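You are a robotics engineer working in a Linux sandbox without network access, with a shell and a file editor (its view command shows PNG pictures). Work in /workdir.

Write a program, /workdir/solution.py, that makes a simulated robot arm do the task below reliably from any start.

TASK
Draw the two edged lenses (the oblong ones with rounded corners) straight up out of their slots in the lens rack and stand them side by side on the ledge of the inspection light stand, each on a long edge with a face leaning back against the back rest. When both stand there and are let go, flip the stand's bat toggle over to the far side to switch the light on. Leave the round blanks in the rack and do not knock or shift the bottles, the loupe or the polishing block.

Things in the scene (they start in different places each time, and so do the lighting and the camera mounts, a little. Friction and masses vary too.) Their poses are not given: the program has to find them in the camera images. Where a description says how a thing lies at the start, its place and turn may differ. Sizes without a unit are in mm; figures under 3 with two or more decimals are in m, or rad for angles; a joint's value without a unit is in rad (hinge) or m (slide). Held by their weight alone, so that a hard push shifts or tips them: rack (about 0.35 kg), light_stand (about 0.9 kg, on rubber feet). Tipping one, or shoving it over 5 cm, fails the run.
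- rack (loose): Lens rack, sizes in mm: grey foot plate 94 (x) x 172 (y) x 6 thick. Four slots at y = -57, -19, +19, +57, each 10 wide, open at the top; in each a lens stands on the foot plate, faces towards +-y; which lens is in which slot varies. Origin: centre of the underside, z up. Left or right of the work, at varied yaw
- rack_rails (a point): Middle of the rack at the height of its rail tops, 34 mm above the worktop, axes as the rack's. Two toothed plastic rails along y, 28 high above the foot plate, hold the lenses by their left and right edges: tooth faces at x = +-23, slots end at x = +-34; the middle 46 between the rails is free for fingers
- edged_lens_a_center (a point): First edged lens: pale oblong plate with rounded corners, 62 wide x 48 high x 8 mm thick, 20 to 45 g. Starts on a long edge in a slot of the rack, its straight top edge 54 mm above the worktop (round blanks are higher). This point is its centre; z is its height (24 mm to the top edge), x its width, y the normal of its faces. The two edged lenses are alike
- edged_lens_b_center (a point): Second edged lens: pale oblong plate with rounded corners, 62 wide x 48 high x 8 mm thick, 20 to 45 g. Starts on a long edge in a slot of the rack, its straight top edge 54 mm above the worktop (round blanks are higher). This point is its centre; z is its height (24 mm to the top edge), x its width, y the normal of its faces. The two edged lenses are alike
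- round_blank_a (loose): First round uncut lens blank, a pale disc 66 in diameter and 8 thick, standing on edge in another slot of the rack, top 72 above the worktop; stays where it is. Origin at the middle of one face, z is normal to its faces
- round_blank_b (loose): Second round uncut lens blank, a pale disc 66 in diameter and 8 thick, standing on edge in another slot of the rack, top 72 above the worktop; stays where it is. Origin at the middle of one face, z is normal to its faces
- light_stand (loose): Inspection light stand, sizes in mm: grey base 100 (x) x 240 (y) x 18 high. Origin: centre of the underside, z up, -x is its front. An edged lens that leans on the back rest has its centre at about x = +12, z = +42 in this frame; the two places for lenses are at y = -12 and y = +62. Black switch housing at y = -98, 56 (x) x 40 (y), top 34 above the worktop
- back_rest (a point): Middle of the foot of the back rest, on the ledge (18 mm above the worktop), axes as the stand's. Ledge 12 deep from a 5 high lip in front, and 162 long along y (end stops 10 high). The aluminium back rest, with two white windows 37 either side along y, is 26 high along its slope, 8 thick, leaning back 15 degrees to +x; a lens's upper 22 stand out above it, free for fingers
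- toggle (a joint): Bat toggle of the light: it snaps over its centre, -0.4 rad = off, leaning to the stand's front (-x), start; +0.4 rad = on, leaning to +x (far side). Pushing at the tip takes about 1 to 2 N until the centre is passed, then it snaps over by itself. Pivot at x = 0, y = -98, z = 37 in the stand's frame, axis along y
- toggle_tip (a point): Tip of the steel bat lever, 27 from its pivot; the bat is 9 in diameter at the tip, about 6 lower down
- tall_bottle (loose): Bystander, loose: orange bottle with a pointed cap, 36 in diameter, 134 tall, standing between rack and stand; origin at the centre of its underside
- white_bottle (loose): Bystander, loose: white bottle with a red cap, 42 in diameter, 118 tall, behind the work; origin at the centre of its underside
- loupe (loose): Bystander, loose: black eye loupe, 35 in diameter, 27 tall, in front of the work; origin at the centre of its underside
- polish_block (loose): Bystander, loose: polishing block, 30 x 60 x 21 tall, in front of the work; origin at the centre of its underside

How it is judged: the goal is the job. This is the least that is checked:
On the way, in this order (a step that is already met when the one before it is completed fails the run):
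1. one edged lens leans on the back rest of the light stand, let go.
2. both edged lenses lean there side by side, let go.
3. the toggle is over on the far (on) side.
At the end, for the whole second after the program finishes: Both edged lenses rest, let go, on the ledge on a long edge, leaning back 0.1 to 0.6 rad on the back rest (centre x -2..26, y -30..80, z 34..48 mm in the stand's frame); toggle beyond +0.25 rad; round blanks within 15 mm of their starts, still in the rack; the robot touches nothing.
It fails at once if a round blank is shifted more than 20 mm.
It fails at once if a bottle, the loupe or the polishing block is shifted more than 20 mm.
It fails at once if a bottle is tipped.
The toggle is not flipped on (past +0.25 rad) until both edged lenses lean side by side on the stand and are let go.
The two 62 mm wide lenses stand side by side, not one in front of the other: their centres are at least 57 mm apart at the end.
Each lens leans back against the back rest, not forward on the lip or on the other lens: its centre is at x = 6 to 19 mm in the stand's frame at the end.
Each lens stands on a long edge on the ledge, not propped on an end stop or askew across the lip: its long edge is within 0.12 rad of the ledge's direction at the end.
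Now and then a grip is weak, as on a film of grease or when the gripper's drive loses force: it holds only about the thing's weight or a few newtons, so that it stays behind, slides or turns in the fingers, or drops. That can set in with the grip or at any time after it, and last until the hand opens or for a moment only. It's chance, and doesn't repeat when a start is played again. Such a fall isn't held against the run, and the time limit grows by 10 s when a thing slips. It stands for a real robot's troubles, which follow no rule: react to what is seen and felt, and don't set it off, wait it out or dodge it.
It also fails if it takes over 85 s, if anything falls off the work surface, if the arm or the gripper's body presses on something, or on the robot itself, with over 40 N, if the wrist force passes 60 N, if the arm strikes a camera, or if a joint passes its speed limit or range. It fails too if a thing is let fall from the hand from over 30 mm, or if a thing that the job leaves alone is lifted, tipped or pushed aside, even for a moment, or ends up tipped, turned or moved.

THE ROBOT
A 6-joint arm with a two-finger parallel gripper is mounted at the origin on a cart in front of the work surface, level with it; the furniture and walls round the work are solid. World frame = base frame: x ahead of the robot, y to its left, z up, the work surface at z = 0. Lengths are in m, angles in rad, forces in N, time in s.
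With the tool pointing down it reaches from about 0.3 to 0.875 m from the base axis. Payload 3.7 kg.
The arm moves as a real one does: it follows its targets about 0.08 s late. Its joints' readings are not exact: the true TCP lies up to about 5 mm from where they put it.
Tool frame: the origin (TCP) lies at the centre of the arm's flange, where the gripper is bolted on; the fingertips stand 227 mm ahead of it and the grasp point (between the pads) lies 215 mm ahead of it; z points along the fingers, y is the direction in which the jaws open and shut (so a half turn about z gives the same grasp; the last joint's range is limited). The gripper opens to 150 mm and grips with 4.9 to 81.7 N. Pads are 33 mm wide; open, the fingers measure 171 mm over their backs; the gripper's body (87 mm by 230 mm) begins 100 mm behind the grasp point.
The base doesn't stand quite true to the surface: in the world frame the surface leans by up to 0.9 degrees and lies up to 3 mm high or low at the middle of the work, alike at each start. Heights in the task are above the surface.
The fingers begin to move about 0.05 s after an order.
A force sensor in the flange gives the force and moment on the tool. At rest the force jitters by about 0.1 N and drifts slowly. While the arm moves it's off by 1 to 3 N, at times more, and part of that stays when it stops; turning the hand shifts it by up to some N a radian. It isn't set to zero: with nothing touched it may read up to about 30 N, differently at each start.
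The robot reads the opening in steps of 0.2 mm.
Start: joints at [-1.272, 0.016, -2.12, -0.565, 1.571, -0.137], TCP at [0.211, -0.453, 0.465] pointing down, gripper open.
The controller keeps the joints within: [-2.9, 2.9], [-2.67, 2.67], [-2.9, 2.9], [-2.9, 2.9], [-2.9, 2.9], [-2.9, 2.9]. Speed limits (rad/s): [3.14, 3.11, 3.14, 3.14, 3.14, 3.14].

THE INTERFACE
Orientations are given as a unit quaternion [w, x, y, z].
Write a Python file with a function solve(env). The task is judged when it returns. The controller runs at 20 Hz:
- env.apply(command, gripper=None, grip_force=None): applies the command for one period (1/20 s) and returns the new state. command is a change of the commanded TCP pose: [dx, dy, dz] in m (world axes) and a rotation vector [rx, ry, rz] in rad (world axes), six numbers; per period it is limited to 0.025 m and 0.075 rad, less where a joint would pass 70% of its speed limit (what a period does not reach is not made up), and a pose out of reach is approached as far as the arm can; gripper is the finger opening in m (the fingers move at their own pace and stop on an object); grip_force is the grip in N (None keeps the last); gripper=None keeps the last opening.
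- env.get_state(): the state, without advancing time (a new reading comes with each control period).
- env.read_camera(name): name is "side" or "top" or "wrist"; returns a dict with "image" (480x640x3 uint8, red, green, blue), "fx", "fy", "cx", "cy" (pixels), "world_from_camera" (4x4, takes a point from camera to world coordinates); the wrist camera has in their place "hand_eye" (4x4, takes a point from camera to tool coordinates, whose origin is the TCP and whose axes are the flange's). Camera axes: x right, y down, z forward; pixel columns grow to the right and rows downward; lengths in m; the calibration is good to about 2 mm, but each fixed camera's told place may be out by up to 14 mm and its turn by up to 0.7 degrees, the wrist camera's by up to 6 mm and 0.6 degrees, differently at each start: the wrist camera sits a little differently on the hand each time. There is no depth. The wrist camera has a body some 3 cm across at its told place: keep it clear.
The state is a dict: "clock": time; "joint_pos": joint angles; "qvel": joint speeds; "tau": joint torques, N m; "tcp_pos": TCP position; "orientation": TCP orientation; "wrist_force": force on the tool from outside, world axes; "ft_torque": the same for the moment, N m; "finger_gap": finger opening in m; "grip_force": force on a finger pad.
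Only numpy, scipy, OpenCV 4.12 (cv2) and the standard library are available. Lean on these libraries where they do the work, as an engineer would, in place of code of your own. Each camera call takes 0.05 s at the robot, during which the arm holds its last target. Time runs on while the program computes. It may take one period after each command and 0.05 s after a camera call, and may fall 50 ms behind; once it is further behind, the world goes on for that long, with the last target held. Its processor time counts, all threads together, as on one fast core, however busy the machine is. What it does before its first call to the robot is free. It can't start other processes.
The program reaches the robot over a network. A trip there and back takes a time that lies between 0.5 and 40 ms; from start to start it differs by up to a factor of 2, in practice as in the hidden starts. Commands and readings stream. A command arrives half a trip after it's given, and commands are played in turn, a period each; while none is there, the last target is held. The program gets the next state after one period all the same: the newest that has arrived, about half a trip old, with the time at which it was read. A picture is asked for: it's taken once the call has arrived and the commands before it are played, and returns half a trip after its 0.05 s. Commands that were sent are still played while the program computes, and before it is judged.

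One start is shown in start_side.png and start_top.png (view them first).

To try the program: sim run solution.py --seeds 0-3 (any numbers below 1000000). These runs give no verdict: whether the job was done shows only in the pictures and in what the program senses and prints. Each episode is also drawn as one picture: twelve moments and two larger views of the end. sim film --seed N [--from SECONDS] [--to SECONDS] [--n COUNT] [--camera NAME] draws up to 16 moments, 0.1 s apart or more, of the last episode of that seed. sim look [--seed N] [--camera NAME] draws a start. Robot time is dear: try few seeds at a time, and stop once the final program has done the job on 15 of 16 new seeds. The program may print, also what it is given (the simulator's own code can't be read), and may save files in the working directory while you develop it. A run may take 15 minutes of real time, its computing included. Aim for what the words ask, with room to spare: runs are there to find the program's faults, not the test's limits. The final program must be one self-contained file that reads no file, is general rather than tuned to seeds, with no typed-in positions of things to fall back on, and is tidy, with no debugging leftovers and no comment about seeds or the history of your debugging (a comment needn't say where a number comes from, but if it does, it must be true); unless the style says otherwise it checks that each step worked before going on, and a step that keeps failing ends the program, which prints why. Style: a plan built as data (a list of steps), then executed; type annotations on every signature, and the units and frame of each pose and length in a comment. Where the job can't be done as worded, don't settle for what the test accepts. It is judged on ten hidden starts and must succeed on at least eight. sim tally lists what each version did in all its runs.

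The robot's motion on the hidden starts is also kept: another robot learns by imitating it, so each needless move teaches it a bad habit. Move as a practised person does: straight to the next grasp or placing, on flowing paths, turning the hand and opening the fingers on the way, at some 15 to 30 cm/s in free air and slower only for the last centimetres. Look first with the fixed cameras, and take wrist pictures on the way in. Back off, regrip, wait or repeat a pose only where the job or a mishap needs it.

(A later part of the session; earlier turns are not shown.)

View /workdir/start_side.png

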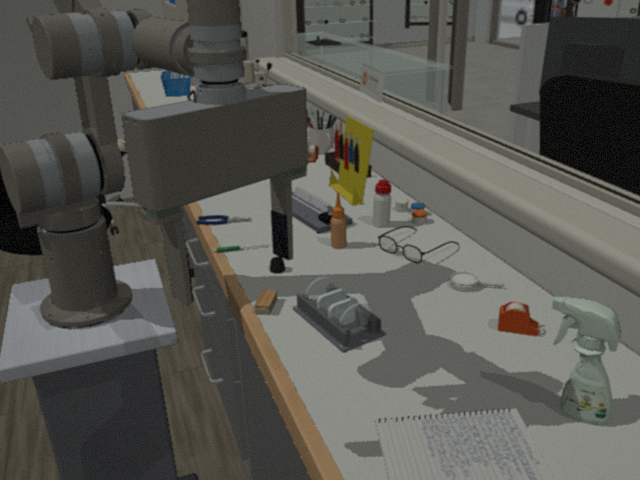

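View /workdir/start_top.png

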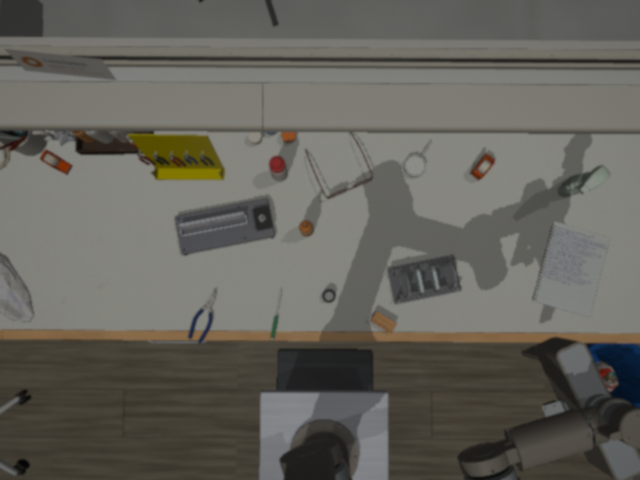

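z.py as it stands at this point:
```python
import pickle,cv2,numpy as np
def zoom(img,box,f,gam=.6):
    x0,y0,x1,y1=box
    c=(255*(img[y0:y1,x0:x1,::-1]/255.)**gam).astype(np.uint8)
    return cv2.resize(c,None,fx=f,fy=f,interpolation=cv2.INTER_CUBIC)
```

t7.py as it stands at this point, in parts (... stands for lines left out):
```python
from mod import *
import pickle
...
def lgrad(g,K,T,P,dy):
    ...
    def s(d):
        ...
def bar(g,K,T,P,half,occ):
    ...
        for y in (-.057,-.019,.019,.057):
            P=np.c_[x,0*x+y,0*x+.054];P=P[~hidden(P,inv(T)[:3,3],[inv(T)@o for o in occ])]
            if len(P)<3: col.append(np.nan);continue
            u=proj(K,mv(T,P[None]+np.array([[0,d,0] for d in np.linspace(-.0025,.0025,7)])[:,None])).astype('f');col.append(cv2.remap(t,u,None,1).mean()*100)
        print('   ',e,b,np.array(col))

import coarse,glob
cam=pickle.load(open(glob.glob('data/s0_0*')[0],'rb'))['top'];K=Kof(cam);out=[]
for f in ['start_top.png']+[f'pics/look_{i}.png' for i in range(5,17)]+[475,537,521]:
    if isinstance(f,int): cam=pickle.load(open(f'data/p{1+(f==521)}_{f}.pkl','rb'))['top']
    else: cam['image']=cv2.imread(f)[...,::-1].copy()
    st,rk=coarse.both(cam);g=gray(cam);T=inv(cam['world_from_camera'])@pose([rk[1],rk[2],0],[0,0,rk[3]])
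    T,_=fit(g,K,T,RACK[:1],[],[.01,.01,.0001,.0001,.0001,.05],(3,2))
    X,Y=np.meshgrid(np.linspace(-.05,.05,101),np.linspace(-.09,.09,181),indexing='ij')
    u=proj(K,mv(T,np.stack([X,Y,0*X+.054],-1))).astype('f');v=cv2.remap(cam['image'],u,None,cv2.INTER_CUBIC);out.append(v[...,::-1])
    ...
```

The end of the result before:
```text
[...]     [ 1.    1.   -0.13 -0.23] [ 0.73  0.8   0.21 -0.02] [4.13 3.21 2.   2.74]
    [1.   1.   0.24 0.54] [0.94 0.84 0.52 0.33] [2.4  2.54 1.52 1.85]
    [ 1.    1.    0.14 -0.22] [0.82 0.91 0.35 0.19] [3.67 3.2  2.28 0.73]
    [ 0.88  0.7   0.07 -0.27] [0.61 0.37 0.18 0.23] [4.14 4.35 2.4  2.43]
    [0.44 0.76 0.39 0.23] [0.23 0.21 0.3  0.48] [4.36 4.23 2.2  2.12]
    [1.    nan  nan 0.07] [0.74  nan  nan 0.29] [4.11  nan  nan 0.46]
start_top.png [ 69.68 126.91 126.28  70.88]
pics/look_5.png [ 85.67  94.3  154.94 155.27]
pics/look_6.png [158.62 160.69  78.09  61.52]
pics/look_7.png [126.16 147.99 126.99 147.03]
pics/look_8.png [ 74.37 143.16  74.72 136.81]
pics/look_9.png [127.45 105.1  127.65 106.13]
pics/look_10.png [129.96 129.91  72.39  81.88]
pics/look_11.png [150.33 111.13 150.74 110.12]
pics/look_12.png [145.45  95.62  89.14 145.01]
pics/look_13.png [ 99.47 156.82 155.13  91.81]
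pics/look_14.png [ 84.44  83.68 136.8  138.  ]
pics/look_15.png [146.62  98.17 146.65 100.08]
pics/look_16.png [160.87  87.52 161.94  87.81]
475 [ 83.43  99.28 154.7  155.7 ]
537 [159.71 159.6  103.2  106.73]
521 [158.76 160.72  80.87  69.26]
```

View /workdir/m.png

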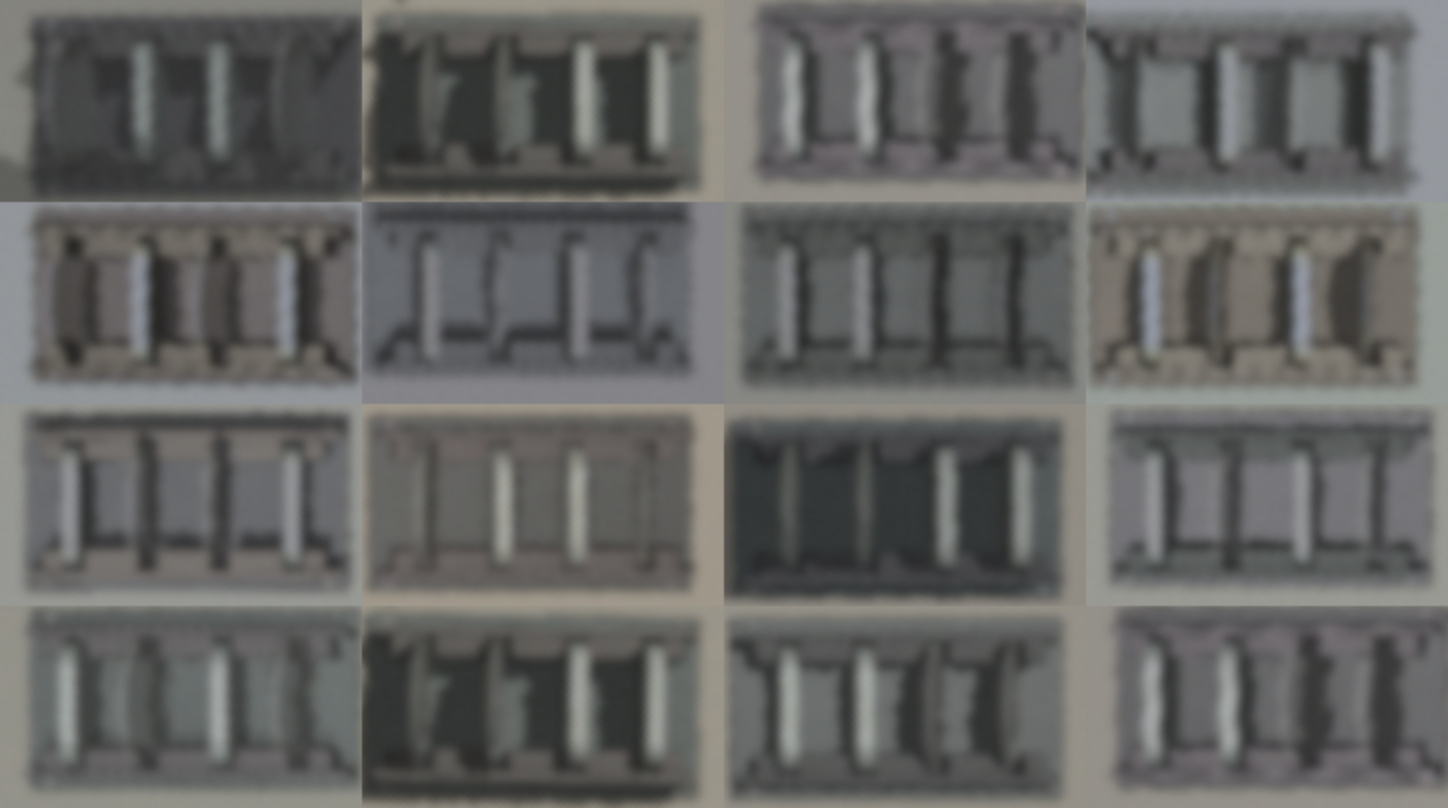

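```bash
cd /workdir; cat > solution.py <<'E'
"""Stand the two edged lenses on the inspection light stand and switch its light on.

Lengths are in m and angles in rad unless a comment says mm. A pose is a 4x4 matrix; `a_b` or
"b in a" takes points from frame b to frame a. Frames: world, rack, stand and tool as in the task;
hand = the tool frame moved out to the fingertips; camera = x right, y down, z forward.
"""
import itertools
from dataclasses import dataclass, field
from typing import Any, Callable, NamedTuple, Sequence

import cv2
import numpy as np
from numpy.linalg import inv, norm
from scipy.interpolate import CubicSpline
from scipy.spatial.transform import Rotation

Array = np.ndarray
Vector = Sequence[float] | Array

PERIOD = 0.05  # s
FINGERTIP = 0.227  # m along the tool's z
FAST, NEAR, CREEP = 0.27, 0.07, 0.02  # m/s: free air, last centimetres, touching down
TURN_RATE = 1.2  # rad/s
GRIP = 12.0  # N
OPEN = 0.026  # m, opening that puts each finger midway between two lenses in the rack
SLOTS = (-0.057, -0.019, 0.019, 0.057)  # m, y in the rack frame
LENS_TOP = 0.054  # m, z of an edged lens's top edge in the rack frame
GRIP_DEPTH = 0.015  # m, from a lens's top edge down to the fingertips
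OVERHANG = 0.048 - GRIP_DEPTH  # m, from the fingertips down to a held lens's bottom edge
TRAVEL = 0.165  # m above the worktop, for whatever is lowest while crossing the bottles
LEAN = np.radians(12.5)  # rad; a lens falls back by itself beyond 9.5 degrees
LEDGE = (0.0035, 0.018)  # m, x and z of the middle of the ledge in the stand frame
TOGGLE = np.array([0.0, -0.098, 0.037])  # m, the toggle's pivot in the stand frame


class StepFailed(Exception):
    """A step did not have its effect."""


# ---------------------------------------------------------------- geometry

def pose(shift: Vector = (0, 0, 0), turn: Vector = (0, 0, 0)) -> Array:
    """Pose from a position (m) and a rotation vector (rad), both in the parent frame."""
    matrix = np.eye(4)
    matrix[:3, :3] = cv2.Rodrigues(np.array(turn, float))[0]
    matrix[:3, 3] = shift
    return matrix


def rotvec(matrix: Array) -> Array:
    """Rotation vector (rad) of a pose or a rotation matrix."""
    return Rotation.from_matrix(matrix[:3, :3]).as_rotvec()


def moved(a_b: Array, points: Vector) -> Array:
    """Points (m) of frame b, in frame a."""
    return np.asarray(points) @ a_b[:3, :3].T + a_b[:3, 3]


def heading(frame: Array) -> float:
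    """Direction (rad) of a frame's x axis about its parent's z."""
    return float(np.arctan2(frame[1, 0], frame[0, 0]))


def tool_pose(state: dict) -> Array:
    """Tool in the world, as read."""
    return pose(state["tcp_pos"], Rotation.from_quat(np.roll(state["orientation"], -1)).as_rotvec())


TOOL_HAND = pose((0, 0, FINGERTIP))
DOWN = pose(turn=(np.pi, 0, 0))  # hand pointing down, jaws along the parent's y
HALF_TURN = pose(turn=(0, 0, np.pi))


# ---------------------------------------------------------------- shapes

class Box(NamedTuple):
    """One block of a thing's shape."""
    cube: Array  # 4x4, takes the cube [-1, 1]^3 to the thing's frame (m)
    shade: int | None  # 1 lighter than its surroundings, -1 darker, 0 either, None only hides


class Outline(NamedTuple):
    """Samples along visible edges, in the frame of the thing they belong to."""
    points: Array  # m
    normals: Array  # outward, square to the edge and the line of sight
    shades: Array  # as in Box


def box(x: Vector, y: Vector, z: Vector, shade: int | None = None, frame: Array = np.eye(4)) -> Box:
    """Block between the given limits (mm) along the axes of `frame`."""
    limits = np.sort(np.array([x, y, z], float)) / 1000
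    cube = np.diag([*np.ptp(limits, axis=1) / 2, 1.0])
    cube[:3, 3] = limits.mean(axis=1)
    return Box(frame @ cube, shade)


# Limits in mm, in each thing's frame; blocks with rounded edges are given at their apparent size.
RACK = [
    box((-46.7, 46.7), (-85.3, 85.3), (0, 6), -1),
    *(box((s * 34, s * 38.7), (-80, 80), (6, 34), 0) for s in (-1, 1)),
    *(box((s * 23, s * 34), (y - 14, y + 14), (6, 34), 0) for s in (-1, 1) for y in (-38, 0, 38)),
    *(box((-31, 31), (1000 * y - 5, 1000 * y + 5), (6, 60)) for y in SLOTS),
]
STAND = [
    box((-49.9, 49.9), (-119.7, 119.7), (1, 13.6), -1),  # base
    box((-27.8, 27.8), (-117.5, -78), (18, 30.3), -1),  # switch housing
    box((-5.5, -2.5), (-56, 106), (18, 23), 1),  # lip
    *(box((-5.5, 15), y, (18, 28), 1) for y in ((-58.5, -56.5), (106.5, 108.5))),  # end stops
    box((0, 7.6), (-81, 81), (0, 26), 1, pose((0.0097, 0.025, 0.018), (0, np.radians(15), 0))),
]
# Edges of a finger: two ends (mm in the tool frame, y from the pad's face), outward side, samples.
FINGER_EDGES = (
    ((15.4, 10.1, 225), (15.4, 12.5, 125), (0, 1, 0), 30),
    ((15.4, 4.5, 228.1), (15.4, 9, 228.1), (1, 0, 0), 4),
    ((12, 0, 225.3), (-11, 0, 225.3), (0, -1, 0), 12),
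    ((-15, 0, 222), (-15, 0, 172), (0, -1, 0), 20),
    ((14.8, 2.7, 222), (14.8, 2.7, 166), (0, 1, 0), 12),
    ((12, 2.7, 162.3), (-9, 2.7, 162.3), (0, 1, 0), 8),
    ((15.7, -50, 115), (15.7, -2, 115), (1, 0, 0), 8),  # the gripper's body between the fingers
)


def finger_outline(gap: float, eye: Array) -> Outline:
    """The fingers' edges in the tool frame at an opening (m), seen from `eye` (m, tool frame)."""
    points, normals = [], []
    for side, (start, end, outward, count) in itertools.product((-1, 1), FINGER_EDGES):
        line = np.linspace(start, end, count) / 1000 + (0, gap / 2, 0)
        normal = np.cross(line[-1] - line[0], line[0] - eye)
        normal *= np.sign(normal @ outward) / norm(normal)
        line = line[line[:, 1] > 0]
        points.append(line * (1, side, 1))
        normals.append(np.tile(normal * (1, side, 1), (len(line), 1)))
    return Outline(np.vstack(points), np.vstack(normals), -np.ones(sum(map(len, points))))


def gripper_blocks(gap: float) -> list[Box]:
    """What the gripper hides from the wrist camera, in the tool frame, at an opening (m)."""
    half = 500 * gap  # mm
    fingers = [box((-17, 17), (s * (half - 1.5), s * (half + 13)), (115, 230)) for s in (-1, 1)]
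    return [*fingers, box((-40, 19), (-115, 115), (40, 115))]


def hidden(points: Array, eye: Array, cubes: Array) -> Array:
    """Which points (m) have a block between them and `eye`; all in one frame."""
    back = inv(cubes)
    start = points @ back[:, :3, :3].transpose(0, 2, 1) + back[:, None, :3, 3]
    ray = (back[:, :3, :3] @ eye + back[:, :3, 3])[:, None] - start + 1e-12
    low, high = (-1 - start) / ray, (1 - start) / ray
    enter, leave = np.minimum(low, high).max(axis=2), np.maximum(low, high).min(axis=2)
    return ((leave > np.maximum(enter, 0.002) + 0.002) & (enter < 1)).any(axis=0)


def silhouette(shape: list[Box], eye: Array) -> Outline:
    """Every block's silhouette from `eye` (m, the shape's frame), sampled each 3 mm."""
    points, normals, shades = [], [], []
    for cube, shade in shape:
        local_eye = moved(inv(cube), eye)
        for axis, side_i, side_j in itertools.product(range(3), (-1, 1), (-1, 1)):
            i, j = (axis + 1) % 3, (axis + 2) % 3
            if shade is None or (side_i * local_eye[i] > 1) == (side_j * local_eye[j] > 1):
                continue
            half = norm(cube[:3, axis])
            if half < 0.005 or abs(cube[2, axis]) > 0.9 * half:
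                continue
            out = side_i * cube[:3, i] + side_j * cube[:3, j]
            along = cube[:3, axis] / half
            sight = cube[:3, 3] + out - eye
            normal = np.cross(along, sight)
            steps = np.arange(0.003 - half, half - 0.002, 0.003)
            points.append(eye + sight + np.outer(steps, along))
            normals.append(np.tile(normal * np.sign(normal @ out) / norm(normal), (len(steps), 1)))
            shades += [shade] * len(steps)
    return Outline(np.vstack(points), np.vstack(normals), np.array(shades))


# ---------------------------------------------------------------- vision

class Picture:
    """One camera image and the camera's pose in the world when it was taken."""

    def __init__(self, shot: dict, world_camera: Array, cover: Sequence[Array] = ()) -> None:
        self.colour = shot["image"]
        grey = cv2.cvtColor(self.colour, cv2.COLOR_RGB2GRAY).astype(np.float32)
        self.grey = cv2.GaussianBlur(grey, (0, 0), 0.6)
        self.matrix = np.array([[shot["fx"], 0, shot["cx"]], [0, shot["fy"], shot["cy"]], [0, 0, 1]])
        self.world_camera = world_camera
        self.cover = list(cover)  # cubes of blocks in the way, in the camera frame

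    def project(self, points: Array) -> Array:
        """Pixels of points (m, camera frame)."""
        scaled = points @ self.matrix.T
        return scaled[..., :2] / scaled[..., 2:]

    def at(self, pixels: Array) -> Array:
        """Grey levels at a 2-D array of pixels."""
        return cv2.remap(self.grey, pixels.astype(np.float32), None, cv2.INTER_LINEAR,
                         borderMode=cv2.BORDER_REPLICATE)

    def shows(self, camera_thing: Array, points: Array, shape: Sequence[Box] = ()) -> Array:
        """Which points (m, thing frame) are inside the image and not hidden."""
        thing_camera = inv(camera_thing)
        pixels = self.project(moved(camera_thing, points))
        seen = ((pixels > 3) & (pixels < np.subtract(self.grey.shape[::-1], 4))).all(axis=1)
        cubes = [block.cube for block in shape] + [thing_camera @ cube for cube in self.cover]
        return seen & ~hidden(points, thing_camera[:3, 3], np.array(cubes)) if cubes else seen

    def outline(self, camera_thing: Array, shape: list[Box]) -> Outline:
        """The visible part of a shape's silhouette."""
        edges = silhouette(shape, inv(camera_thing)[:3, 3])
        seen = self.shows(camera_thing, edges.points, shape)
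        return Outline(*(part[seen] for part in edges))

    def nearest_edges(self, camera_thing: Array, edges: Outline, reach: float) -> tuple[Array, ...]:
        """Per sample: the image edge within `reach` px across it, its direction and a weight."""
        pixels = self.project(moved(camera_thing, edges.points))
        across = (edges.normals @ camera_thing[:3, :3].T)[:, :2]
        across /= norm(across, axis=1, keepdims=True)
        offsets = np.arange(-reach - 1, reach + 1.01, 0.5)
        scan = pixels[:, None] + offsets[:, None] * across[:, None]
        along = (across[:, ::-1] * (1, -1))[:, None]
        profile = np.mean([self.at(scan + step * along) for step in (-2, 0, 2)], axis=0)
        slope, shades = profile[:, 2:] - profile[:, :-2], edges.shades[:, None]
        slope = np.where(shades == 0, abs(slope), -shades * slope)
        left, middle, right = slope[:, :-2], slope[:, 1:-1], slope[:, 2:]
        merit = (middle >= left) & (middle > right) & (middle > 1.5)
        merit = merit * np.minimum(middle / (profile[:, 2:-2] + 10), 0.12)
        merit *= np.exp(-(offsets[2:-2] / reach) ** 2)
        best = np.arange(len(pixels)), merit.argmax(axis=1)
        bend = np.minimum((left - 2 * middle + right)[best], -1e-6)
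        offset = offsets[2:-2][best[1]] + np.clip(0.25 * (left - right)[best] / bend, -0.25, 0.25)
        weight = (merit[best] > 0) * np.minimum(middle[best] / 5, 1)
        return pixels + offset[:, None] * across, across, weight

    def slide(self, camera_thing: Array, edges: Outline, reach: int) -> Array:
        """The pose moved across the image, by up to `reach` px, to where the outline fits best."""
        logs = np.log(cv2.GaussianBlur(self.grey, (0, 0), 1.2) + 10)
        slope_u, slope_v = (np.pad(cv2.Sobel(logs, -1, u, 1 - u) / 8, reach) for u in (1, 0))
        pixels = self.project(moved(camera_thing, edges.points)).round().astype(int)
        across = (edges.normals @ camera_thing[:3, :3].T).astype(np.float32)
        size = 2 * reach + 1
        score = np.zeros((size, size), np.float32)
        for (u, v), (du, dv, _), shade in zip(pixels, across, edges.shades.tolist()):
            window = np.s_[v:v + size, u:u + size]
            slope = du * slope_u[window] + dv * slope_v[window]
            score += np.minimum(np.maximum(-shade * slope, 0) if shade else abs(slope), 0.04)
        shift = np.subtract(cv2.minMaxLoc(score)[3], reach) * camera_thing[2, 3] / self.matrix[0, 0]
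        return pose((*shift, 0)) @ camera_thing


def fit_pose(views: Sequence[tuple[Picture, Outline]], guess: Array, spread: Vector,
             reaches: Vector) -> tuple[Array, float]:
    """Thing in the camera that lays outlines on image edges, and the share of samples that agree.

    `spread` is the doubt of the guess along (m) and about (rad) the thing's axes; `reaches` are
    the search distances (px) of the successive rounds.
    """
    picture, found, prior = views[0][0], guess, np.diag(np.power(spread, -2.0))
    points = np.vstack([edges.points for _, edges in views])
    for reach in reaches:
        matches = [view.nearest_edges(found, edges, reach) for view, edges in views]
        targets, across, weight = map(np.concatenate, zip(*matches))
        for _ in range(3):
            seen = moved(found, points)
            miss = ((targets - picture.project(seen)) * across).sum(axis=1)
            sight = np.c_[across, -(across * seen[:, :2]).sum(axis=1) / seen[:, 2]]
            push = sight * picture.matrix[0, 0] / seen[:, 2:] @ found[:3, :3]
            jacobian = np.c_[push, np.cross(points, push)]
            weighted = jacobian.T * (weight / (1 + (4 * miss / reach) ** 2))
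            drift = inv(guess) @ found
            step = np.linalg.solve(weighted @ jacobian + prior,
                                   weighted @ miss - prior @ np.r_[drift[:3, 3], rotvec(drift)])
            found = found @ pose(step[:3], step[3:])
    return found, float(np.mean((weight > 0) & (abs(miss) < 1)))


def find_slab(top: Picture, slab: Box, yaws: Array, dark: Box | None = None,
              avoid: Array | None = None) -> Array:
    """Pose in the world of a flat grey slab, searched for over the part of the worktop in reach.

    `dark` is a black block on the slab; `avoid` is the pose of a thing already found.
    """
    cell, size = 0.0025, 400  # m and count, cells of the plan view
    logs = np.log(top.grey + 8)
    half_x, half_y = np.round(np.diag(slab.cube)[:2] / cell).astype(int)
    best_score, best = -np.inf, np.eye(4)
    for yaw in yaws:
        plan = pose((0.5, 0, 0.008), (0, 0, yaw)) @ pose((-size * cell / 2, -size * cell / 2, 0))
        to_world = plan[:, [1, 0, 3]] * (cell, cell, 1)  # from (column, row, 1)
        view = cv2.warpPerspective(logs, top.matrix @ inv(top.world_camera)[:3] @ to_world,
                                   (size, size), flags=cv2.INTER_LINEAR | cv2.WARP_INVERSE_MAP)
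        rows = cv2.blur(np.clip(cv2.Sobel(view, -1, 0, 1) / 4, -0.15, 0.15), (2 * half_y - 3, 1))
        columns = cv2.blur(np.clip(cv2.Sobel(view, -1, 1, 0) / 4, -0.15, 0.15), (1, 2 * half_x - 3))
        sides = [s * np.roll(slope, -s * half, axis) for s in (-1, 1)
                 for slope, half, axis in ((rows, half_x, 0), (columns, half_y, 1))]
        score = sum(sides) / 4 + np.minimum.reduce(sides)
        if dark is not None:
            level, offset = cv2.blur(view, (13, 19)), round(dark.cube[1, 3] / cell)
            score += np.clip(np.roll(level, offset, 1) - np.roll(level, -offset, 1), -0.3, 0.3) / 2
        allowed = np.zeros((size, size), np.uint8)
        to_cells = inv(to_world[[0, 1, 3]])[:2]
        reach = np.array([(0.3, -0.5, 1), (0.3, 0.5, 1), (0.74, 0.5, 1), (0.74, -0.5, 1)])
        cv2.fillConvexPoly(allowed, (reach @ to_cells.T).astype(np.int32), 1)
        if avoid is not None:
            cv2.circle(allowed, (to_cells @ avoid[[0, 1, 3], 3]).astype(int), int(0.12 / cell), 0, -1)
        _, peak, _, where = cv2.minMaxLoc(score, allowed)
        if peak > best_score:
            best_score, best = peak, pose((*(to_world[:2] @ (*where, 1)), 0), (0, 0, yaw))
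    camera_slab = inv(top.world_camera) @ best
    camera_slab, _ = fit_pose([(top, top.outline(camera_slab, [slab]))], camera_slab,
                              (0.01, 0.01, 1e-4, 1e-4, 1e-4, 0.05), (3, 2))
    return top.world_camera @ camera_slab


def rim_levels(picture: Picture, world_rim: Array, offsets: Array) -> Array:
    """Log grey levels over a lens's top edge: a row per offset (m) across it, if enough is seen.

    The rim frame lies in the middle of the top edge, x along it, z up the lens.
    """
    camera_rim = inv(picture.world_camera) @ world_rim
    line = np.outer(np.linspace(-0.02, 0.02, 25), (1, 0, 0))
    line = line[picture.shows(camera_rim, line)]
    if len(line) < 6:
        return np.zeros((len(offsets), 1))
    grid = line + np.outer(offsets, (0, 1, 0))[:, None]
    return np.log(picture.at(picture.project(moved(camera_rim, grid))) + 5)


def rim_match(picture: Picture, world_rim: Array, play: float) -> float:
    """How well (up to 1) a pale straight band 8 mm wide shows within `play` (m) of a rim pose."""
    step = 0.00025  # m
    levels = rim_levels(picture, world_rim, np.arange(-play - 0.005, play + 0.0051, step))
    rise = np.tanh((levels[8:] - levels[:-8]) / 0.08).mean(axis=1)
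    left, right = rise[:-32], -rise[32:]
    return float((np.minimum(left, right) / 2 + (left + right) / 4).max())


# ---------------------------------------------------------------- motion

class Arm:
    """Plays a path of hand poses in the world; moves laid over each other blend into one."""

    def __init__(self, env: Any) -> None:
        self.env = env
        self.states = [env.get_state()]
        self.hand = tool_pose(self.state) @ TOOL_HAND  # as commanded
        self.path: list[Array] = []  # one hand pose per coming period
        self.opening = self.state["finger_gap"]  # m, as commanded

    @property
    def state(self) -> dict:
        """The newest reading."""
        return self.states[-1]

    @property
    def goal(self) -> Array:
        """Hand in the world at the end of the path."""
        return self.path[-1] if self.path else self.hand

    def glide(self, goal: Array, speed: float, ramp: float = 0.35) -> None:
        """Start a straight move (m/s) to a hand pose in the world, easing in and out (s)."""
        shift = goal[:3, 3] - self.goal[:3, 3]
        turn = rotvec(goal[:3, :3] @ self.goal[:3, :3].T)
        periods = max(1, round(max(norm(shift) / speed, norm(turn) / TURN_RATE) / PERIOD))
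        done = np.cumsum(np.convolve(np.ones(periods), np.hanning(round(ramp / PERIOD) + 3)[1:-1]))
        self.path += [self.goal] * (len(done) - len(self.path))
        for k, before in enumerate(self.path):
            share = done[min(k, len(done) - 1)] / done[-1]
            self.path[k] = pose(turn=share * turn) @ before
            self.path[k][:3, 3] = before[:3, 3] + share * shift

    def step(self) -> None:
        """Play one period."""
        before = self.hand @ inv(TOOL_HAND)
        self.hand = self.path.pop(0) if self.path else self.hand
        after = self.hand @ inv(TOOL_HAND)
        command = np.r_[after[:3, 3] - before[:3, 3], rotvec(after[:3, :3] @ before[:3, :3].T)]
        self.states.append(self.env.apply(command, gripper=self.opening, grip_force=GRIP))

    def follow(self, left: float = 0.0) -> None:
        """Play the path until only `left` seconds of it remain."""
        while len(self.path) > round(left / PERIOD):
            self.step()

    def settle_fingers(self, opening: float) -> float:
        """Order an opening (m) and return the one at which the fingers come to rest."""
        self.opening = opening
        for count in range(30):
            self.step()
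            if count >= 3 and abs(self.state["finger_gap"] - self.states[-2]["finger_gap"]) < 0.0005:
                break
        return self.state["finger_gap"]

    def force(self) -> Array:
        """Force (N, world axes) on the tool, averaged over the last few readings."""
        return np.mean([state["wrist_force"] for state in self.states[-4:]], axis=0)

    def shoot(self) -> tuple[dict, Array, float]:
        """A wrist picture, with the tool in the world and the opening (m) at its exposure."""
        shot = self.env.read_camera("wrist")
        self.states.append(self.env.get_state())
        recent = list({state["clock"]: state for state in self.states[-4:]}.values())
        now = tool_pose(self.state)
        if len(recent) < 3:
            return shot, now, self.state["finger_gap"]
        offsets = [inv(now) @ tool_pose(state) for state in recent]
        track = [[*offset[:3, 3], *rotvec(offset), state["finger_gap"]]
                 for offset, state in zip(offsets, recent)]
        then = CubicSpline([state["clock"] for state in recent], track)(self.state["clock"] - 0.058)
        return shot, now @ pose(then[:3], then[3:6]), float(then[6])

    def handier(self, goal: Array) -> Array:
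        """Of a hand pose in the world and its half turn, the nearer that the last joint allows."""
        now = tool_pose(self.state)
        swing = np.arctan2(goal[1, 3], goal[0, 3]) - np.arctan2(now[1, 3], now[0, 3])

        def cost(option: Array) -> float:
            turn = np.angle(np.exp(1j * (heading(option) - heading(now))))
            return abs(turn) + 10 * max(0.0, abs(self.state["joint_pos"][5] + swing - turn) - 2.4)

        return min(goal, goal @ HALF_TURN, key=cost)


# ---------------------------------------------------------------- the job

@dataclass
class Thing:
    """The rack or the stand, and what is known of its place."""
    name: str
    shape: list[Box]
    pose: Array = field(default_factory=lambda: np.eye(4))  # in the world
    doubt: int = 60  # px in a wrist picture


class Job:
    """The steps, and what they have learnt about the scene."""

    def __init__(self, env: Any) -> None:
        self.env, self.arm = env, Arm(env)
        self.rack, self.stand = Thing("rack", RACK), Thing("light stand", list(STAND))
        self.hand_eye = np.eye(4)  # wrist camera in the tool frame
        self.finger_views: list[tuple[Picture, Outline]] = []
        self.merit: dict[float, float] = {}  # per slot (m, rack y): evidence for an edged lens

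    def snap(self) -> Picture:
        """Take a wrist picture; the first few also set the camera's pose from the fingers."""
        shot, world_tool, gap = self.arm.shoot()
        picture = Picture(shot, world_tool)
        if len(self.finger_views) < 3:
            told = np.array(shot["hand_eye"])
            self.finger_views.append((picture, finger_outline(gap, told[:3, 3])))
            guess = inv(told) @ pose((-0.003, 0, 0))
            found, _ = fit_pose(self.finger_views, guess, [0.003] * 3 + [0.006] * 3, (12, 8, 4, 2.5, 2))
            self.hand_eye = inv(found)
            self.arm.step()
        picture.world_camera = world_tool @ self.hand_eye
        picture.cover = [inv(self.hand_eye) @ block.cube for block in gripper_blocks(gap)]
        return picture

    def locate(self, thing: Thing, holding: bool = False) -> Picture:
        """Correct a thing's pose from a wrist picture, without stopping."""
        picture = self.snap()
        if holding:
            picture.cover.append(inv(self.hand_eye) @ box((-35, 35), (-5, 5), (210, 262)).cube)
        guess = inv(picture.world_camera) @ thing.pose
        if thing.doubt:
            guess = picture.slide(guess, picture.outline(guess, thing.shape), thing.doubt)
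            self.arm.step()
        found, agree = fit_pose([(picture, picture.outline(guess, thing.shape))], guess,
                                (0.005, 0.005, 0.003, 0.003, 0.003, 0.03), (6, 4, 2.5, 2))
        if agree < 0.4:
            raise StepFailed(f"the {thing.name} is not where it was expected")
        thing.pose, thing.doubt = picture.world_camera @ found, 0
        return picture

    def rim(self, slot: float) -> Array:
        """Top edge of an edged lens in a slot (m, rack y), in the world."""
        return self.rack.pose @ pose((0, slot, LENS_TOP))

    def likeliest_slots(self, count: int) -> list[float]:
        """The slots (m, rack y) with edged lenses, nearest to the stand first."""
        slots = sorted(self.merit, key=self.merit.get)[-count:]
        return sorted(slots, key=lambda slot: norm((self.rim(slot) - self.stand.pose)[:2, 3]))

    def rise(self, height: float) -> None:
        """Go straight up until the fingertips will be `height` (m) above the worktop."""
        climb = height - self.arm.goal[2, 3]
        if climb > 0:
            self.arm.glide(pose((0, 0, climb)) @ self.arm.goal, FAST)
            self.arm.follow(left=0.35)

    def survey(self) -> None:
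        """Find the stand, the rack and the edged lenses in the top camera's picture."""
        shot = self.env.read_camera("top")
        top = Picture(shot, np.array(shot["world_from_camera"]))
        self.snap()
        self.stand.pose = find_slab(top, STAND[0], np.radians(range(-48, 49, 4)), dark=STAND[1])
        self.rack.pose = find_slab(top, RACK[0], np.radians(range(-90, 90, 4)), avoid=self.stand.pose)
        for slot in SLOTS:
            levels = rim_levels(top, self.rim(slot), np.linspace(-0.002, 0.002, 5))
            self.merit[slot] = 2 * levels.mean(axis=1).max()

    def pick(self, remaining: int) -> None:
        """Grip the next of the `remaining` edged lenses and draw it up out of its slot."""
        arm = self.arm
        slot = self.likeliest_slots(remaining)[0]
        rim_hand = inv(self.rim(slot)) @ arm.handier(self.rim(slot) @ DOWN)

        def over_slot(height: float) -> Array:
            """Hand in the world with the fingertips `height` (m) above the lens's top edge."""
            return self.rim(slot) @ pose((0, 0, height)) @ rim_hand

        arm.opening = OPEN
        self.rise(TRAVEL)
        arm.glide(over_slot(TRAVEL - LENS_TOP), FAST)
        arm.follow(left=0.35)
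        if self.rack.doubt:
            before = self.rack.pose[:2, 3]
            picture = self.locate(self.rack)
            self.stand.pose[:2, 3] += self.rack.pose[:2, 3] - before
            for other in self.merit:
                self.merit[other] += rim_match(picture, self.rim(other), 0.002)
            slot = self.likeliest_slots(remaining)[0]
        arm.glide(over_slot(0.025), FAST)
        arm.follow(left=0.1)
        picture = self.locate(self.rack)
        print("rim", rim_match(picture, self.rim(slot), 0.002), self.merit)
        arm.glide(over_slot(-GRIP_DEPTH), 0.1, ramp=0.3)
        arm.follow(left=0.05)
        gap = arm.settle_fingers(0.0)
        if not 0.0065 < gap < 0.0095:
            raise StepFailed("no lens between the fingers")
        arm.glide(over_slot(0.02), 0.12, ramp=0.25)
        arm.follow(left=0.25)
        del self.merit[slot]

    def seat(self, place: float) -> Array:
        """Middle of a lens's bottom edge at a place (m, stand y) on the ledge, in the world."""
        return (self.stand.pose @ pose((LEDGE[0], place, LEDGE[1] + 0.004 * np.sin(LEAN)), (0, LEAN, 0))
                @ pose(turn=(0, 0, np.pi / 2)))

    def place(self, place: float) -> None:
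        """Stand the held lens at a place (m, stand y) on the ledge and let it go."""
        arm = self.arm
        seat_hand = inv(self.seat(place)) @ arm.handier(self.seat(place) @ DOWN)

        def over_seat(height: float) -> Array:
            """Hand in the world with the lens drawn `height` (m) up its own plane from the ledge."""
            return self.seat(place) @ pose((0, 0, OVERHANG + height)) @ seat_hand

        self.rise(TRAVEL + OVERHANG)
        arm.glide(over_seat(TRAVEL - LEDGE[1]), FAST)
        arm.follow(left=0.35)
        if self.stand.doubt:
            self.locate(self.stand, holding=True)
        arm.glide(over_seat(0.04), FAST)
        arm.follow(left=0.1)
        self.locate(self.stand, holding=True)
        arm.glide(over_seat(0.006), NEAR, ramp=0.25)
        arm.follow(left=0.25)
        free = arm.force()
        arm.glide(over_seat(-0.003), CREEP, ramp=0.25)
        while arm.path and (arm.state["wrist_force"] - free)[2] < 3.0:
            arm.step()
        print("touch", len(arm.path), (inv(over_seat(0)) @ tool_pose(arm.state) @ TOOL_HAND)[:3, 3] * 1000, arm.state["wrist_force"] - free, arm.state["finger_gap"])
        arm.path = []
        arm.settle_fingers(0.022)
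        arm.glide(over_seat(0.04), 0.15, ramp=0.25)
        arm.follow(left=0.1)
        self.snap()
        self.stand.shape.append(box((-34, 34), (-8, 5), (0, 49), frame=inv(self.stand.pose) @ self.seat(place)))

    def switch_on(self) -> None:
        """Push the toggle over with the back of the closed fingers."""
        arm = self.arm
        upright = self.stand.pose @ pose(turn=(0, 0, np.pi / 2)) @ DOWN
        stand_hand = inv(self.stand.pose) @ arm.handier(upright)

        def at_toggle(x: float, z: float) -> Array:
            """Hand in the world with the fingertips at x, z (m, stand frame) in the bat's plane."""
            return self.stand.pose @ pose((x, TOGGLE[1], z)) @ stand_hand

        arm.opening = 0.0
        arm.glide(at_toggle(-0.036, 0.09), FAST)
        arm.follow(left=0.25)
        arm.glide(at_toggle(-0.036, 0.055), 0.15, ramp=0.25)
        arm.follow(left=0.15)
        arm.glide(at_toggle(-0.009, 0.055), 0.05, ramp=0.2)
        arm.follow()
        arm.glide(at_toggle(-0.025, 0.13), FAST)
        arm.follow()
        self.snap()


class Step(NamedTuple):
    name: str
    action: Callable[..., None]
    arguments: tuple = ()


PLAN = [
    Step("look at the scene", Job.survey),
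    Step("draw the first lens", Job.pick, (2,)),
    Step("stand the first lens", Job.place, (0.062,)),
    Step("draw the second lens", Job.pick, (1,)),
    Step("stand the second lens", Job.place, (-0.012,)),
    Step("switch the light on", Job.switch_on),
]


def solve(env: Any) -> None:
    job = Job(env)
    for step in PLAN:
        try:
            step.action(job, *step.arguments)
        except StepFailed as why:
            print(f"Stopped, could not {step.name}: {why}")
            return
E
cat > wrap.py <<'E'

# ---- dev logging wrapper
import pickle as _pk, time as _tm, traceback as _tb
_solve = solve
class _Env:
    def __init__(s, e): s.e=e; s.log=[]; s.shots=[]; s.ev=[]
    def get_state(s): return s.e.get_state()
    def apply(s, c, gripper=None, grip_force=None):
        if 'HOOK' in globals(): gripper,grip_force=HOOK(s,gripper,grip_force)
        st=s.e.apply(c, gripper=gripper, grip_force=grip_force); s.log.append((st,np.array(c),gripper,grip_force)); return st
    def read_camera(s, n):
        c=s.e.read_camera(n); s.shots.append((n,len(s.log),s.e.get_state(),c)); return c
_E=None;_J=None
def _trace(cls,name,fmt):
    f=getattr(cls,name)
    def g(self,*a,**k):
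        global _J
        if cls is Job: _J=self
        b=fmt(self,a,None,True)
        r=f(self,*a,**k); fmt(self,a,(r,b),False); return r
    setattr(cls,name,g)
def _loc(self,a,r,pre):
    if pre: return a[0].pose.copy()
    d=inv(r[1])@a[0].pose
    print('  %.2f %s d=%s r=%s agree=%.2f'%(self.arm.state['clock'],a[0].name,np.round(d[:3,3]*1000,1),np.round(rotvec(d)*1000),_AG[-1]))
def _snap(self,a,r,pre):
    if not pre: _E.ev.append(dict(t=self.arm.state['clock'],pic=r[0],k=len(_E.shots)-1,rack=self.rack.pose.copy(),stand=self.stand.pose.copy(),he=self.hand_eye.copy()))
_trace(Job,'locate',_loc);_trace(Job,'snap',_snap)
_AG=[];_fp=fit_pose
def fit_pose(*a,**k):
    r=_fp(*a,**k);_AG.append(r[1]);return r
def solve(env):
    global _E
    _E=_Env(env)
    try: _solve(_E)
    except Exception: print(_tb.format_exc())
    ev=[dict(e,pic=None,wc=e['pic'].world_camera,cover=e['pic'].cover) for e in _E.ev]
    top=[c for n,_,_,c in _E.shots if n=='top'][0]
    name='%04d_%d'%(int(abs(np.array(top['world_from_camera'])[0,3])*1e6)%10000,_tm.time_ns()//1000%100000)
    print('saved',name,'stand',np.round(_J.stand.pose[:2,3],3),round(heading(_J.stand.pose),2),'rack',np.round(_J.rack.pose[:2,3],3),round(heading(_J.rack.pose),2),'q6max %.2f'%max(abs(l[0]['joint_pos'][5]) for l in _E.log))
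    _pk.dump(dict(log=_E.log,shots=_E.shots,ev=ev,rack=_J.rack.pose,stand=_J.stand.pose),open('/workdir/data/r_%s.pkl'%name,'wb'))
E
cat solution.py wrap.py > dev.py
cat > t8.py <<'E'
from solution import *
import pickle,glob,time
np.set_printoptions(precision=3,suppress=True)
cam=pickle.load(open(glob.glob('data/s0_0*')[0],'rb'))['top']
for f in ['start_top.png']+[f'pics/look_{i}.png' for i in range(5,17)]:
    cam['image']=cv2.imread(f)[...,::-1].copy();t=time.time()
    top=Picture(cam,cam['world_from_camera'])
    s=find_slab(top, STAND[0], np.radians(range(-48, 49, 4)), dark=STAND[1]);r=find_slab(top, RACK[0], np.radians(range(-90, 90, 4)), avoid=s)
    print(s[:2,3],round(heading(s),2),r[:2,3],round(heading(r),2),round(time.time()-t,2),np.array([2*rim_levels(top,r@pose((0,y,.054)),np.linspace(-.002,.002,5)).mean(1).max() for y in SLOTS]))
E
python3 t8.py
```

```text
[0.543 0.261] 0.18 [ 0.401 -0.237] 0.18 0.17 [8.619 9.635 9.672 8.644]
[ 0.448 -0.156] -0.35 [0.476 0.12 ] -0.78 0.15 [ 8.967  9.129 10.052 10.063]
[0.504 0.283] -0.28 [ 0.569 -0.23 ] 0.07 0.15 [10.098 10.114  8.722  8.4  ]
[ 0.469 -0.241] -0.25 [0.476 0.335] -0.27 0.14 [9.674 9.986 9.677 9.969]
[0.502 0.331] -0.37 [ 0.553 -0.229] 0.15 0.16 [8.875 9.886 8.771 9.867]
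[ 0.457 -0.236] -0.18 [0.575 0.27 ] 0.29 0.15 [9.681 9.287 9.681 9.275]
[0.502 0.383] 0.26 [ 0.509 -0.059] -0.23 0.15 [9.713 9.704 8.443 8.685]
[ 0.53  -0.178] -0.1 [0.476 0.197] 0.17 0.14 [9.985 9.412 9.983 9.459]
[0.584 0.252] 0.3 [ 0.492 -0.065] 0.45 0.15 [9.915 9.005 8.856 9.925]
[ 0.571 -0.175] 0.28 [0.575 0.119] -0.72 0.16 [ 9.114 10.079 10.054  9.116]
[ 0.407 -0.269] -0.35 [0.507 0.099] -1.08 0.15 [8.887 8.853 9.804 9.839]
[0.499 0.316] -0.35 [ 0.504 -0.108] -0.37 0.15 [9.951 9.133 9.958 9.059]
[0.534 0.109] -0.4 [ 0.463 -0.229] -0.34 0.16 [10.125  9.033 10.13   9.006]
```

```bash
cd /workdir; time sim run dev.py --seeds 0-1
```

```text
seed 0: ran (19.99 s, 0.15 s of it while the program computed)
  peaks (forces smoothed over 0.04 s; joint_speed as a share of its limit): {'wrist_N': 10.6, 'joint_speed': 0.38}
  printed:
      2.68 rack d=[-9.9 -6.5 -0.4] r=[ 1. -1. 16.] agree=0.92
      3.37 rack d=[ 0.5  0.3 -1.6] r=[2. 1. 1.] agree=0.87
    rim 0.7344363331794739 {-0.057: np.float32(11.123659), -0.019: np.float32(11.119806), 0.019: np.float32(10.0049), 0.057: np.float32(9.439382)}
      6.14 light stand d=[ 6.7  5.3 -4. ] r=[ 0. -1. 27.] agree=0.89
      6.88 light stand d=[-0.7  0.5 -0.3] r=[ 2.  1. -6.] agree=0.84
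    touch 4 [ 0.75647239  0.0055967  -1.63587683] [0.109863   0.81760856 3.58782831] 0.007965
      10.69 rack d=[0.3 0.3 0.7] r=[2. 2. 0.] agree=0.87
    rim 0.792865514755249 {-0.019: np.float32(11.119806), 0.019: np.float32(10.0049), 0.057: np.float32(9.439382)}
      14.42 light stand d=[0.4 0.  1.2] r=[ 1. -0. -2.] agree=0.71
    touch 2 [ 0.87795714 -0.15973757 -0.08190319] [-1.64613291  2.0450003  10.34118055] 0.007965
    saved 9156_8738 stand [ 0.532 -0.24 ] 0.19 rack [0.502 0.108] -0.64 q6max 1.03
seed 1: stopped at 7.67 s: the arm or the gripper's body pressed on something with over 40 N (gripper body/arm wrist3 on yellow_display_c0) (7.67 s, 0.15 s of it while the program computed)
  peaks (forces smoothed over 0.04 s; joint_speed as a share of its limit): {'wrist_N': 38.81, 'joint_speed': 0.48}
  printed:
      2.08 rack d=[ -2.7 -16.2  -3.9] r=[-0. -2.  5.] agree=0.90
      2.81 rack d=[-0.4 -0.5 -0.4] r=[ 0. -2.  1.] agree=0.83
    rim 0.9999603033065796 {-0.057: np.float32(10.959534), -0.019: np.float32(8.8488865), 0.019: np.float32(10.940088), 0.057: np.float32(8.774949)}
      6.69 light stand d=[-2.5 -2.4  2.9] r=[ 1. -1.  6.] agree=0.89
      7.42 light stand d=[-0.6 -1.4 -1. ] r=[2. 2. 0.] agree=0.76
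seed 0 drawn, picture: /workdir/pics/film_7_0.png
seed 1 drawn, picture: /workdir/pics/film_7_1.png
2 run

real	0m41.642s
user	0m0.025s
sys	0m0.006s
```

View /workdir/pics/film_7_0.png

View /workdir/pics/film_7_1.png

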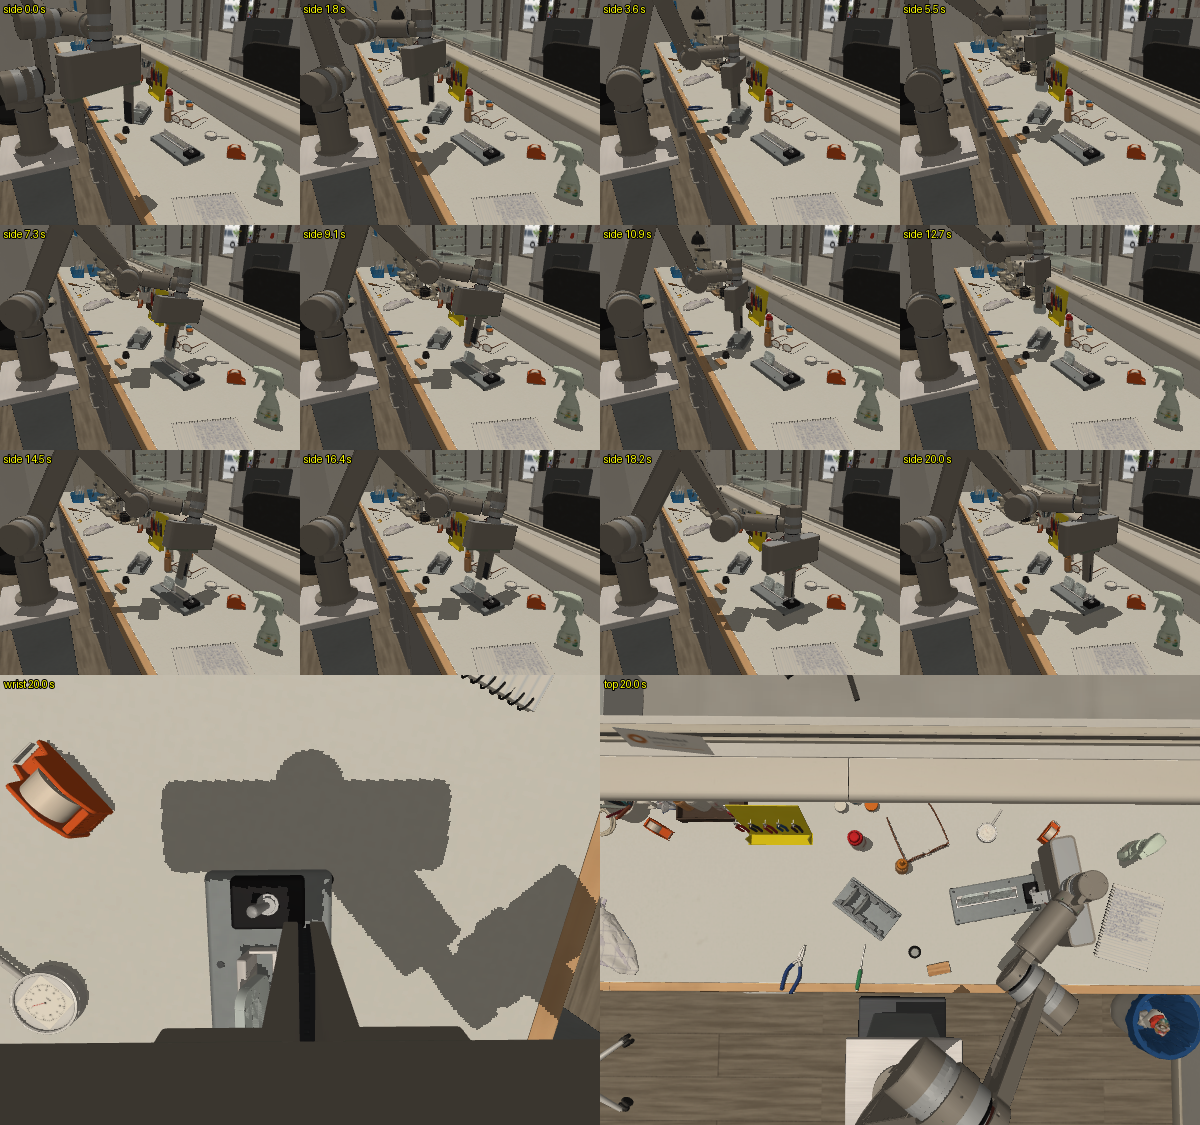

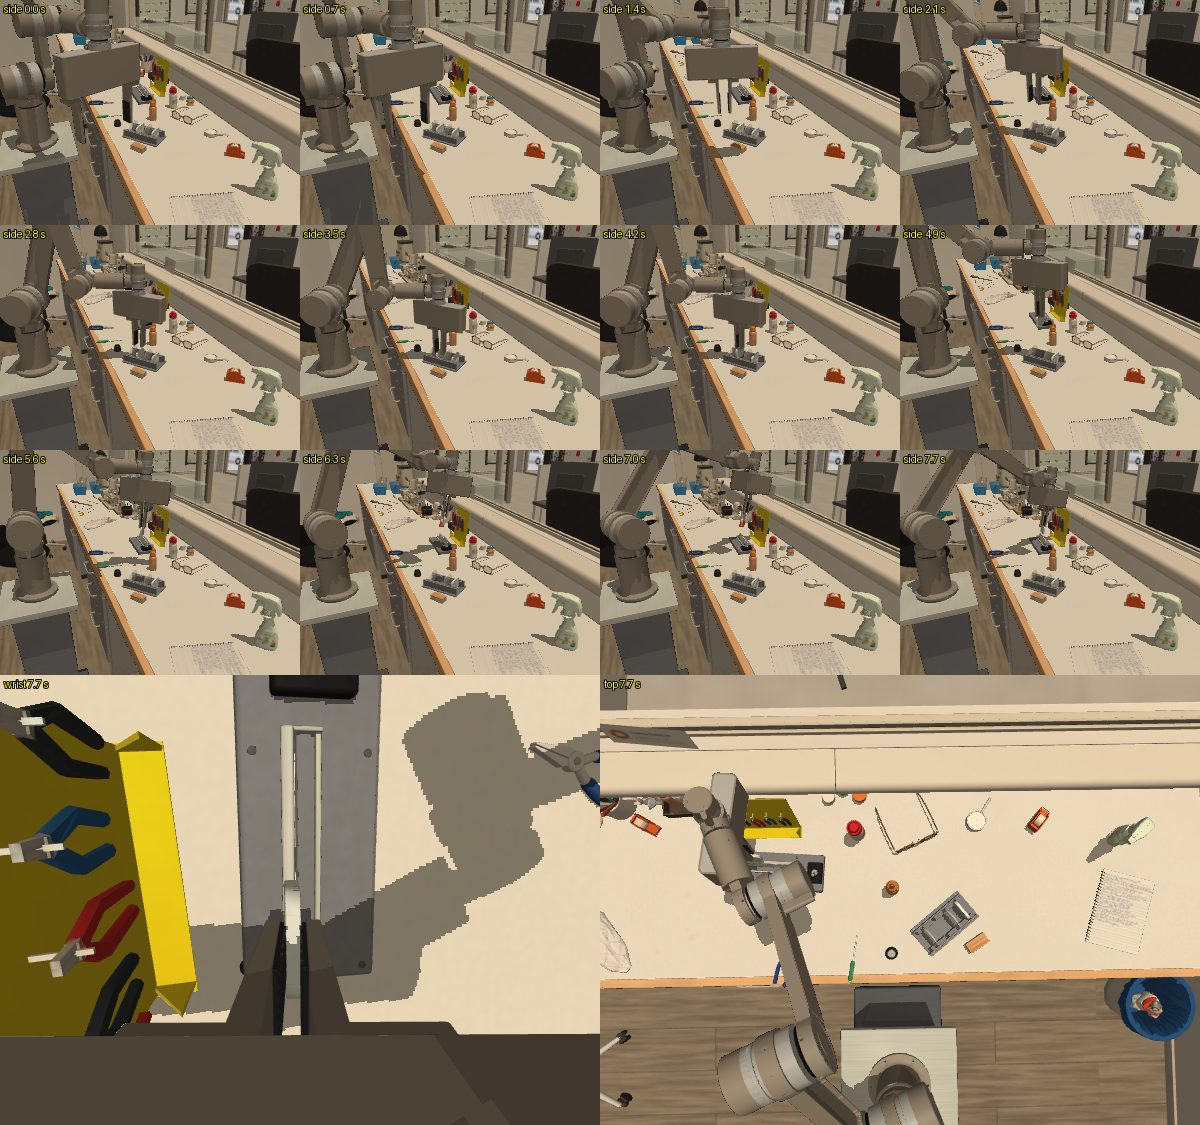

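```bash
cd /workdir; ls data; python3 -c "
from z import *
import glob
D=pickle.load(open(glob.glob('data/s0_1*')[0],'rb'))
a=zoom(D['top']['image'],(100,90,300,250),5,.8);b=zoom(D['side']['image'],(270,80,430,240),5,.8)
cv2.imwrite('m.png',np.hstack([a,b]))
"
```

View /workdir/m.png

```text
p1_475.pkl
p1_537.pkl
p2_521.pkl
r_9156_8738.pkl
s0_0_8560.pkl
s0_1_90402.pkl
```

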